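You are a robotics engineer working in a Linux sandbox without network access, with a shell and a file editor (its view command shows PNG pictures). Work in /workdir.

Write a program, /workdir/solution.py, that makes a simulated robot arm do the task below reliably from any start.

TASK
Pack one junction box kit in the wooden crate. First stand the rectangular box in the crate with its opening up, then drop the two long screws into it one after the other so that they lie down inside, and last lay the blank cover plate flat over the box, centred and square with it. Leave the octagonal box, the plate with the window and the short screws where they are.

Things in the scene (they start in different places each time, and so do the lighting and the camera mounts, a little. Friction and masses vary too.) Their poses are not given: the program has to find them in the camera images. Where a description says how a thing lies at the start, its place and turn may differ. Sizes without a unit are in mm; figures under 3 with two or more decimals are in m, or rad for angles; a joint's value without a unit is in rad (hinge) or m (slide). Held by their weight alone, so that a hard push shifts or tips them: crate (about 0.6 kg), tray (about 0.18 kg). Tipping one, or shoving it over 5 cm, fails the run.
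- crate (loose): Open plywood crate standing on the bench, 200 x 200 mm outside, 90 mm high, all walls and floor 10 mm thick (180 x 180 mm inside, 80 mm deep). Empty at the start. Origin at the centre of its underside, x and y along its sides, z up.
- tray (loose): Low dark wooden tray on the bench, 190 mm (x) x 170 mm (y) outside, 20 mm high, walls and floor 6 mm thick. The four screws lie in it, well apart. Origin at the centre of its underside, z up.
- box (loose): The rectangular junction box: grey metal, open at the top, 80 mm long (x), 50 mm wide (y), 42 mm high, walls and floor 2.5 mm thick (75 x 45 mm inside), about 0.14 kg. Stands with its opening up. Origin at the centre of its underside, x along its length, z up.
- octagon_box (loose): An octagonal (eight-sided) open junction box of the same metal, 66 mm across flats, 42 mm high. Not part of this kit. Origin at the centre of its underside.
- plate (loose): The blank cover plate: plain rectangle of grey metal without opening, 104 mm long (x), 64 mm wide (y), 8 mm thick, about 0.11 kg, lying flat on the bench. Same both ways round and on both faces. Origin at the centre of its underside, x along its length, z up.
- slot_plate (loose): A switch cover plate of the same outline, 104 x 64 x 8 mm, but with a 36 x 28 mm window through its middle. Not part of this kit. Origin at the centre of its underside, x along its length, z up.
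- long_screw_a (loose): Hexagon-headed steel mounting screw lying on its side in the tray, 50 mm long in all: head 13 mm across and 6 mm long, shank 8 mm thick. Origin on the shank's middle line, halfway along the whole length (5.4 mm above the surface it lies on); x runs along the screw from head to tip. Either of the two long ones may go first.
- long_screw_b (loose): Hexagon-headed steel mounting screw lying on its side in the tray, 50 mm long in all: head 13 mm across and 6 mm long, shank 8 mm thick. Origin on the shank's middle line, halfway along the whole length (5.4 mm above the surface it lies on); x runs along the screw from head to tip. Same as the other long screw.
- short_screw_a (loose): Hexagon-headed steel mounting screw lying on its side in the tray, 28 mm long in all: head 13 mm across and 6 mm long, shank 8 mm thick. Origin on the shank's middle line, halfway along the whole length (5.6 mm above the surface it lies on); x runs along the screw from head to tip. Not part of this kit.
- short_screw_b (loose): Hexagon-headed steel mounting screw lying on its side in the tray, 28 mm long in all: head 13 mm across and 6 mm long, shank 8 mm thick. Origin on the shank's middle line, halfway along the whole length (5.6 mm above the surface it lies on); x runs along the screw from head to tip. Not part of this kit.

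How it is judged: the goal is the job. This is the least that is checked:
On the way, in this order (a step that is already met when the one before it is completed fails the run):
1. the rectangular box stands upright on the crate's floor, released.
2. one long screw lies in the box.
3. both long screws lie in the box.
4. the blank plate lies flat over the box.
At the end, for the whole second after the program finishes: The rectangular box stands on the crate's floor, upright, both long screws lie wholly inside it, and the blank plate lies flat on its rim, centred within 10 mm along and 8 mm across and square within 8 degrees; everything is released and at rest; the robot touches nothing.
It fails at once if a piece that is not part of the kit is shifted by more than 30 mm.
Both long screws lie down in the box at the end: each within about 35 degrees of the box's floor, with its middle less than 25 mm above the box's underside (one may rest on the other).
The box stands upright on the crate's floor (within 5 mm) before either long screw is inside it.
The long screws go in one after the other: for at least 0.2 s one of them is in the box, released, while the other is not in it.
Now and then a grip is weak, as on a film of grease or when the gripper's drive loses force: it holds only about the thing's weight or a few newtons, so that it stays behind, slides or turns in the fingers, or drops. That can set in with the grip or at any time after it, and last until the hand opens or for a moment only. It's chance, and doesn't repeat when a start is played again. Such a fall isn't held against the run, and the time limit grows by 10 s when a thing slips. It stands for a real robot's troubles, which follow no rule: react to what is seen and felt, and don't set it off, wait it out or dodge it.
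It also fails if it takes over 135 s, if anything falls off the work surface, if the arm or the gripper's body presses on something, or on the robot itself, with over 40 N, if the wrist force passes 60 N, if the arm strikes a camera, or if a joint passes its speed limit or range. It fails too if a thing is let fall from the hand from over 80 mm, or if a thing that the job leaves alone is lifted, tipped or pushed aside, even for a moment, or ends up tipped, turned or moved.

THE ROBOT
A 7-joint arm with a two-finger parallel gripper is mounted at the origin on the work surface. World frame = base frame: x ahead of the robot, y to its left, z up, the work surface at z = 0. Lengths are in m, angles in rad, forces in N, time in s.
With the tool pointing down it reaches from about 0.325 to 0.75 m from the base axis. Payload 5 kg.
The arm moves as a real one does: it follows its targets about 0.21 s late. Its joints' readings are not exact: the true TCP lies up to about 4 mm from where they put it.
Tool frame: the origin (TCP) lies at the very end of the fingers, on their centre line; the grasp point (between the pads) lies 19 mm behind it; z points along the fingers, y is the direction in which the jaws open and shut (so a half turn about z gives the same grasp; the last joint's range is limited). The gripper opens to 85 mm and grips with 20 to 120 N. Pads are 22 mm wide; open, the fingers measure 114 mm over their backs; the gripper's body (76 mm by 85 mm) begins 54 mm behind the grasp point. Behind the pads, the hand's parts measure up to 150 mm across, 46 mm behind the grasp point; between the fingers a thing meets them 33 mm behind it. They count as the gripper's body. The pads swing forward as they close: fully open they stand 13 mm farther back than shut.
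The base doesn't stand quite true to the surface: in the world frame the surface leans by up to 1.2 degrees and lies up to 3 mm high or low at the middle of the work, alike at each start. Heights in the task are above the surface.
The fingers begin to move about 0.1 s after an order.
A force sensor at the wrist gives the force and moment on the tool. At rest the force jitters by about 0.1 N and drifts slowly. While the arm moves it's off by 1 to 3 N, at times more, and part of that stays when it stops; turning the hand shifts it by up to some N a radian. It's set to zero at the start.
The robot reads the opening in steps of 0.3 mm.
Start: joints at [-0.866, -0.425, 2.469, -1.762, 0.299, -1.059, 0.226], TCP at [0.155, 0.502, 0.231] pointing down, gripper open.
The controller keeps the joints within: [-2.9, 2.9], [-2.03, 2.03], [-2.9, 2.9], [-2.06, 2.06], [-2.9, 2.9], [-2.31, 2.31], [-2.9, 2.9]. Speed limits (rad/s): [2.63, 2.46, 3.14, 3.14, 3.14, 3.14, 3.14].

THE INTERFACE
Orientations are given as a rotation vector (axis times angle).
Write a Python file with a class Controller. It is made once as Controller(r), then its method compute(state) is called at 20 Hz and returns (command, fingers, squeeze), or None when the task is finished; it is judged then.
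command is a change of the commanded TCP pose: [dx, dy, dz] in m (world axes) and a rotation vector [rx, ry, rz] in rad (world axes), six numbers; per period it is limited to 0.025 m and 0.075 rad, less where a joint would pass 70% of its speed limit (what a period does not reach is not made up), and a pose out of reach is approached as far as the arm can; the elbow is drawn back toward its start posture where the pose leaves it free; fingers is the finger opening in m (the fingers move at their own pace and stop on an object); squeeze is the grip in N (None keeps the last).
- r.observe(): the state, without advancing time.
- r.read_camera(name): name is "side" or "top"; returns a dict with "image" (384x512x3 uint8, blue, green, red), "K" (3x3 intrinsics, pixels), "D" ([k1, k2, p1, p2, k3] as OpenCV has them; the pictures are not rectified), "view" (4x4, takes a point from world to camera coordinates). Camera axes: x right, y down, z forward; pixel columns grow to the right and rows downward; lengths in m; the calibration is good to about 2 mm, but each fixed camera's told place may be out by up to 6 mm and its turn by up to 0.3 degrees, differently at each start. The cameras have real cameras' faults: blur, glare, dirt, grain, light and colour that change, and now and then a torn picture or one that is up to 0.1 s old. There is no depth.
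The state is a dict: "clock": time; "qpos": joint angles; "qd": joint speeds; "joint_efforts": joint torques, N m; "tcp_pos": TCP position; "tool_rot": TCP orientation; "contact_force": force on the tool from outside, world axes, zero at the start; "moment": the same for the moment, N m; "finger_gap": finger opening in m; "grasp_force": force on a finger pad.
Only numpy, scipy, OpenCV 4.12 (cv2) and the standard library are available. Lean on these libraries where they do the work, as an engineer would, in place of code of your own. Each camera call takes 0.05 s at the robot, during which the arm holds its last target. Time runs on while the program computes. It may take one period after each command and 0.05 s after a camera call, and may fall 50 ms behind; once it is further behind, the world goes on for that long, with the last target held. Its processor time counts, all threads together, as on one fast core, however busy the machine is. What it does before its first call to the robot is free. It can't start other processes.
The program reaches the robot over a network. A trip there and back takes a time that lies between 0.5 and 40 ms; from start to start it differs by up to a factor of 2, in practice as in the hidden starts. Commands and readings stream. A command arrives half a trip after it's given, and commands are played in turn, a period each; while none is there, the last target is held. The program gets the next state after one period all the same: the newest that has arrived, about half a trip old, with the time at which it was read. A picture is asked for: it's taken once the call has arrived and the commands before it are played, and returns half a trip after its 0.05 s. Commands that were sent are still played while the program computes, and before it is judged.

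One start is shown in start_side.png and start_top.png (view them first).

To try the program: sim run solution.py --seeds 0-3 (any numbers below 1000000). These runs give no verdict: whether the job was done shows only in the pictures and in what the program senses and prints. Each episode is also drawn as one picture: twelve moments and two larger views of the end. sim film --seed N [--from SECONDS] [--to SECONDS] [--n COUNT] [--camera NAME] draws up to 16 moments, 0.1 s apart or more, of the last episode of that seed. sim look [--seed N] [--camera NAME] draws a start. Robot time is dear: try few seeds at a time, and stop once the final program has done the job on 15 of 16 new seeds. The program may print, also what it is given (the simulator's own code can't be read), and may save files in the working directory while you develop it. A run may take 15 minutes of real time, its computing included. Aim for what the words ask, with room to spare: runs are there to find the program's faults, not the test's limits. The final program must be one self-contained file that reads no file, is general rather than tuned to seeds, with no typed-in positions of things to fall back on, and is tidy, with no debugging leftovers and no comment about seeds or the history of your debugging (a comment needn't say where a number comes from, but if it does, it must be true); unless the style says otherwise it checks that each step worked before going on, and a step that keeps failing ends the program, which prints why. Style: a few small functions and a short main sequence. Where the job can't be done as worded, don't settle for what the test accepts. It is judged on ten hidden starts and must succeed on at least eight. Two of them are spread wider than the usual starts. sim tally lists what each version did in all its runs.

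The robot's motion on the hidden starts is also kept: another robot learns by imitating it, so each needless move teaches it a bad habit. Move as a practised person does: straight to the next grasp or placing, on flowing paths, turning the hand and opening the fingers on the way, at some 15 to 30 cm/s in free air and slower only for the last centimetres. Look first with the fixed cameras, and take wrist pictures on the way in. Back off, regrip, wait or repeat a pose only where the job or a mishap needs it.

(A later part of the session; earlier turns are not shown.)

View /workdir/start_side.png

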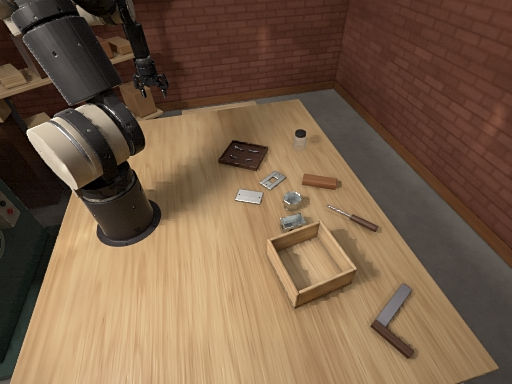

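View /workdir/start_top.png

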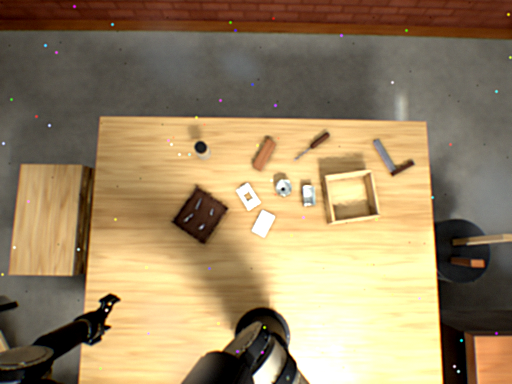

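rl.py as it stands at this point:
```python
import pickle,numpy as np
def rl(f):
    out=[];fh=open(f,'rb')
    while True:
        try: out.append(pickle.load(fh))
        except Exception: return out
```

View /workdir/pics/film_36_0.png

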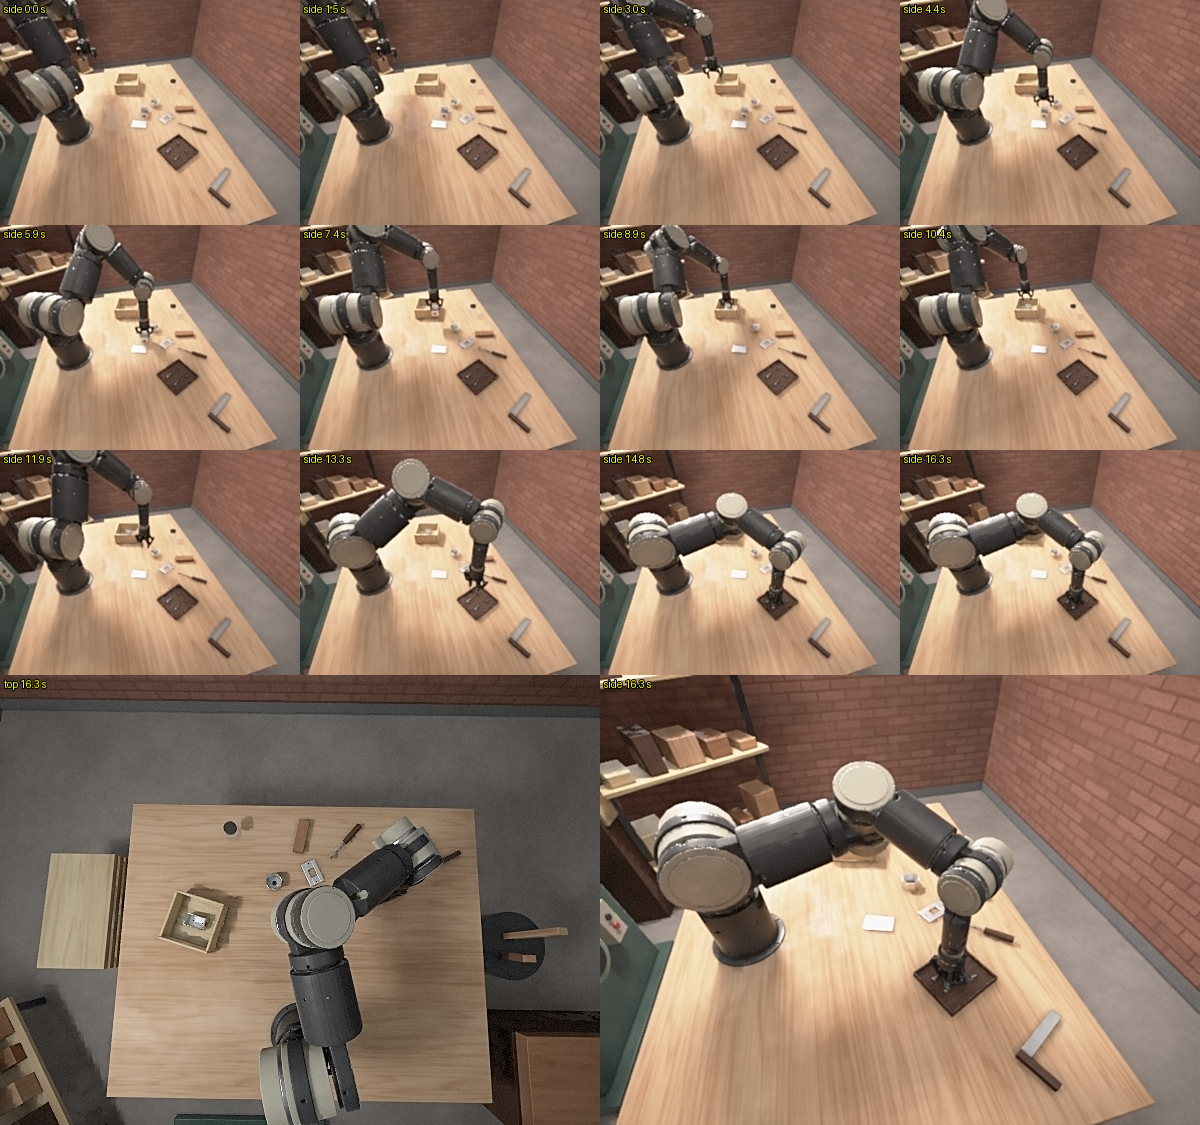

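```bash
cd /workdir; cat > kin.py <<'E'
from rl import *
from scipy.spatial.transform import Rotation as R
from scipy.optimize import least_squares
np.set_printoptions(precision=4,suppress=True,linewidth=200)
S=[l[0] for l in rl('log.pkl')]+[l[1] for l in rl('logs/r0.pkl') if l[0]=='st']
Q=np.array([s['qpos'] for s in S])[::3];P=np.array([s['tcp_pos'] for s in S])[::3];O=R.from_rotvec([s['tool_rot'] for s in S][::3])
def rots(ax,Q):
    Rs=[R.identity(len(Q))]
    for i in range(7): Rs.append(Rs[-1]*R.from_rotvec(Q[:,i:i+1]*ax[i]))
    return Rs
import itertools
best=[]
for s in itertools.product([1,-1],repeat=6):
  ax=np.array([[0,0,1],[0,1,0],[0,0,1],[0,1,0],[0,0,1],[0,1,0],[0,0,1]])*np.r_[1,s][:,None]
  M=rots(ax,Q)[-1].inv()*O; best.append(((M*M.mean().inv()).magnitude().mean(),s,M.mean().as_rotvec()))
best.sort(key=lambda b:b[0]); print(best[:4])
ax=np.array([[0,0,1],[0,1,0],[0,0,1],[0,1,0],[0,0,1],[0,1,0],[0,0,1]])*np.r_[1,best[0][1]][:,None]
Rs=rots(ax,Q); A=np.concatenate([r.as_matrix() for r in Rs],2).reshape(-1,24)
x=np.linalg.lstsq(A,P.ravel(),rcond=1e-6)[0]; print(x.reshape(-1,3),np.abs(A@x-P.ravel()).max())
E
python3 kin.py; python3 - <<'E'
from rl import *
np.set_printoptions(precision=3,suppress=True,linewidth=200)
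for l in rl('logs/r0.pkl'):
    if l[0]=='st' and 12.6<l[1]['clock']<14.5: print('%.2f'%l[1]['clock'],l[3][0]*1000,l[1]['qpos'])
E
```

```text
[(np.float64(4.3851730782701747e-16), (1, 1, -1, 1, -1, 1), array([ 0.    ,  0.    , -3.1414])), (np.float64(0.028556202459174503), (-1, 1, 1, 1, 1, 1), array([ 0.0265,  0.0339, -3.1411])), (np.float64(0.45653001636694257), (1, 1, -1, 1, 1, -1), array([ 2.5411, -0.0003,  1.0611])), (np.float64(0.460574470640416), (-1, 1, 1, 1, -1, -1), array([-2.5718, -0.0044,  1.0443]))]
[[ 0.      0.      0.1813]
 [ 0.      0.0552  0.1813]
 [ 0.      0.0553  0.2106]
 [ 0.     -0.0478  0.2106]
 [ 0.     -0.0478  0.1701]
 [-0.     -0.0346  0.1701]
 [ 0.     -0.0346  0.1865]
 [ 0.      0.      0.1865]] 1.2212453270876722e-15
12.62 [  2.785 -13.718   0.197   0.06    0.109 -11.236] [-2.525 -0.679  2.535 -1.678  0.461 -0.929 -0.983]
12.68 [  2.785 -13.718   0.194   0.067   0.109 -11.236] [-2.56  -0.691  2.541 -1.653  0.46  -0.941 -0.992]
12.72 [  2.785 -13.718   0.192   0.073   0.107 -11.236] [-2.595 -0.703  2.546 -1.626  0.459 -0.953 -1.002]
12.78 [  2.785 -13.718   0.189   0.078   0.106 -11.236] [-2.629 -0.716  2.551 -1.598  0.458 -0.966 -1.01 ]
12.82 [  2.785 -13.718   0.186   0.084   0.104 -11.236] [-2.664 -0.73   2.556 -1.568  0.457 -0.98  -1.018]
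12.88 [  2.785 -13.718   0.182   0.087   0.105 -11.236] [-2.698 -0.745  2.561 -1.537  0.457 -0.995 -1.026]
12.93 [  2.785 -13.718   0.176   0.114   0.096 -11.236] [-2.731 -0.761  2.564 -1.504  0.457 -1.011 -1.034]
12.97 [  2.762 -13.604   0.081   0.133   0.095 -11.143] [-2.764 -0.778  2.566 -1.47   0.459 -1.027 -1.043]
13.03 [  2.668 -13.14   -0.275   0.039   0.133 -10.763] [-2.795 -0.797  2.564 -1.434  0.467 -1.046 -1.054]
13.07 [  2.463 -12.144  -1.04   -0.152   0.212  -9.947] [-2.823 -0.819  2.554 -1.396  0.484 -1.067 -1.072]
13.12 [  2.137 -10.576  -2.315  -0.426   0.361  -8.663] [-2.848 -0.847  2.528 -1.355  0.518 -1.093 -1.099]
13.18 [ 1.736 -8.551 -4.381 -0.693  0.526 -7.003] [-2.866 -0.884  2.48  -1.312  0.573 -1.125 -1.137]
13.22 [ 1.28  -6.304 -6.34  -0.935  0.577 -5.023] [-2.879 -0.931  2.409 -1.27   0.645 -1.164 -1.182]
13.28 [ 0.9   -4.131 -7.565 -0.651  0.427 -2.794] [-2.887 -0.989  2.323 -1.233  0.73  -1.206 -1.23 ]
13.32 [ 1.562 -2.309 -8.367 -0.316  0.123  0.218] [-2.892 -1.052  2.231 -1.203  0.82  -1.248 -1.278]
13.38 [ 2.571 -1.019 -9.24   0.387 -0.352  1.778] [-2.895 -1.116  2.149 -1.183  0.897 -1.28  -1.317]
13.43 [ 3.063 -0.427 -9.745  2.702 -1.822  0.658] [-2.896 -1.171  2.089 -1.172  0.955 -1.298 -1.347]
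13.47 [ 2.848 -2.029 -9.453  3.567 -4.196  0.417] [-2.896 -1.215  2.053 -1.166  0.999 -1.308 -1.37 ]
13.53 [ 1.963 -3.587 -9.22   1.722 -3.656  0.125] [-2.896 -1.246  2.033 -1.164  1.035 -1.311 -1.388]
13.57 [ 0.751 -4.3   -9.852  0.571 -1.298 -0.044] [-2.896 -1.267  2.02  -1.162  1.065 -1.311 -1.403]
13.62 [ 0.105 -4.07  -9.863  0.334 -0.382 -0.178] [-2.896 -1.283  2.011 -1.162  1.092 -1.308 -1.416]
13.68 [ 0.024 -3.157 -9.482  0.265  0.151 -0.215] [-2.896 -1.297  2.002 -1.163  1.118 -1.301 -1.429]
13.72 [ 0.027 -2.141 -8.768  0.374  0.524 -0.245] [-2.896 -1.31   1.995 -1.167  1.142 -1.293 -1.441]
13.78 [ 0.09  -1.909 -7.73   0.555  0.624 -0.233] [-2.896 -1.326  1.988 -1.172  1.165 -1.283 -1.454]
13.82 [ 0.232 -2.213 -6.446  0.658  0.606 -0.207] [-2.896 -1.342  1.983 -1.178  1.187 -1.274 -1.467]
13.88 [ 0.497 -2.656 -5.042  0.718  0.587 -0.19 ] [-2.896 -1.361  1.979 -1.184  1.208 -1.265 -1.479]
13.93 [ 0.622 -2.844 -3.677  0.937  0.528 -0.174] [-2.896 -1.379  1.975 -1.189  1.228 -1.257 -1.489]
13.97 [ 0.761 -2.707 -2.498  1.237  0.445 -0.173] [-2.896 -1.398  1.972 -1.193  1.245 -1.25  -1.498]
14.03 [ 0.904 -2.22  -1.604  1.59   0.364 -0.17 ] [-2.896 -1.414  1.969 -1.196  1.261 -1.244 -1.506]
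14.07 [ 0.928 -1.828 -1.017  1.885  0.324 -0.171] [-2.896 -1.429  1.966 -1.199  1.274 -1.238 -1.513]
14.12 [ 0.949 -1.67  -0.676  2.042  0.31  -0.154] [-2.897 -1.44   1.964 -1.201  1.286 -1.234 -1.519]
14.18 [ 1.006 -1.737 -0.467  2.056  0.314 -0.128] [-2.897 -1.449  1.963 -1.203  1.294 -1.23  -1.523]
14.22 [ 0.971 -1.904 -0.332  1.95   0.35  -0.097] [-2.897 -1.455  1.962 -1.204  1.301 -1.227 -1.526]
14.28 [ 0.793 -1.99   6.74   2.016  0.43  -0.099] [-2.898 -1.459  1.96  -1.204  1.306 -1.225 -1.528]
14.32 [ 0.669 -1.894 -2.019  2.233  0.507 -0.093] [-2.898 -1.46   1.958 -1.204  1.309 -1.224 -1.53 ]
14.38 [ 0.531 -1.644 -0.08   2.658  0.603 -0.075] [-2.898 -1.46   1.957 -1.205  1.31  -1.223 -1.53 ]
14.43 [ 0.563 -1.589 -0.085  2.521  0.649 -0.062] [-2.898 -1.459  1.957 -1.205  1.31  -1.222 -1.53 ]
14.47 [ 0.631 -1.709  0.     2.047  0.692 -0.041] [-2.898 -1.458  1.957 -1.205  1.31  -1.222 -1.53 ]
```

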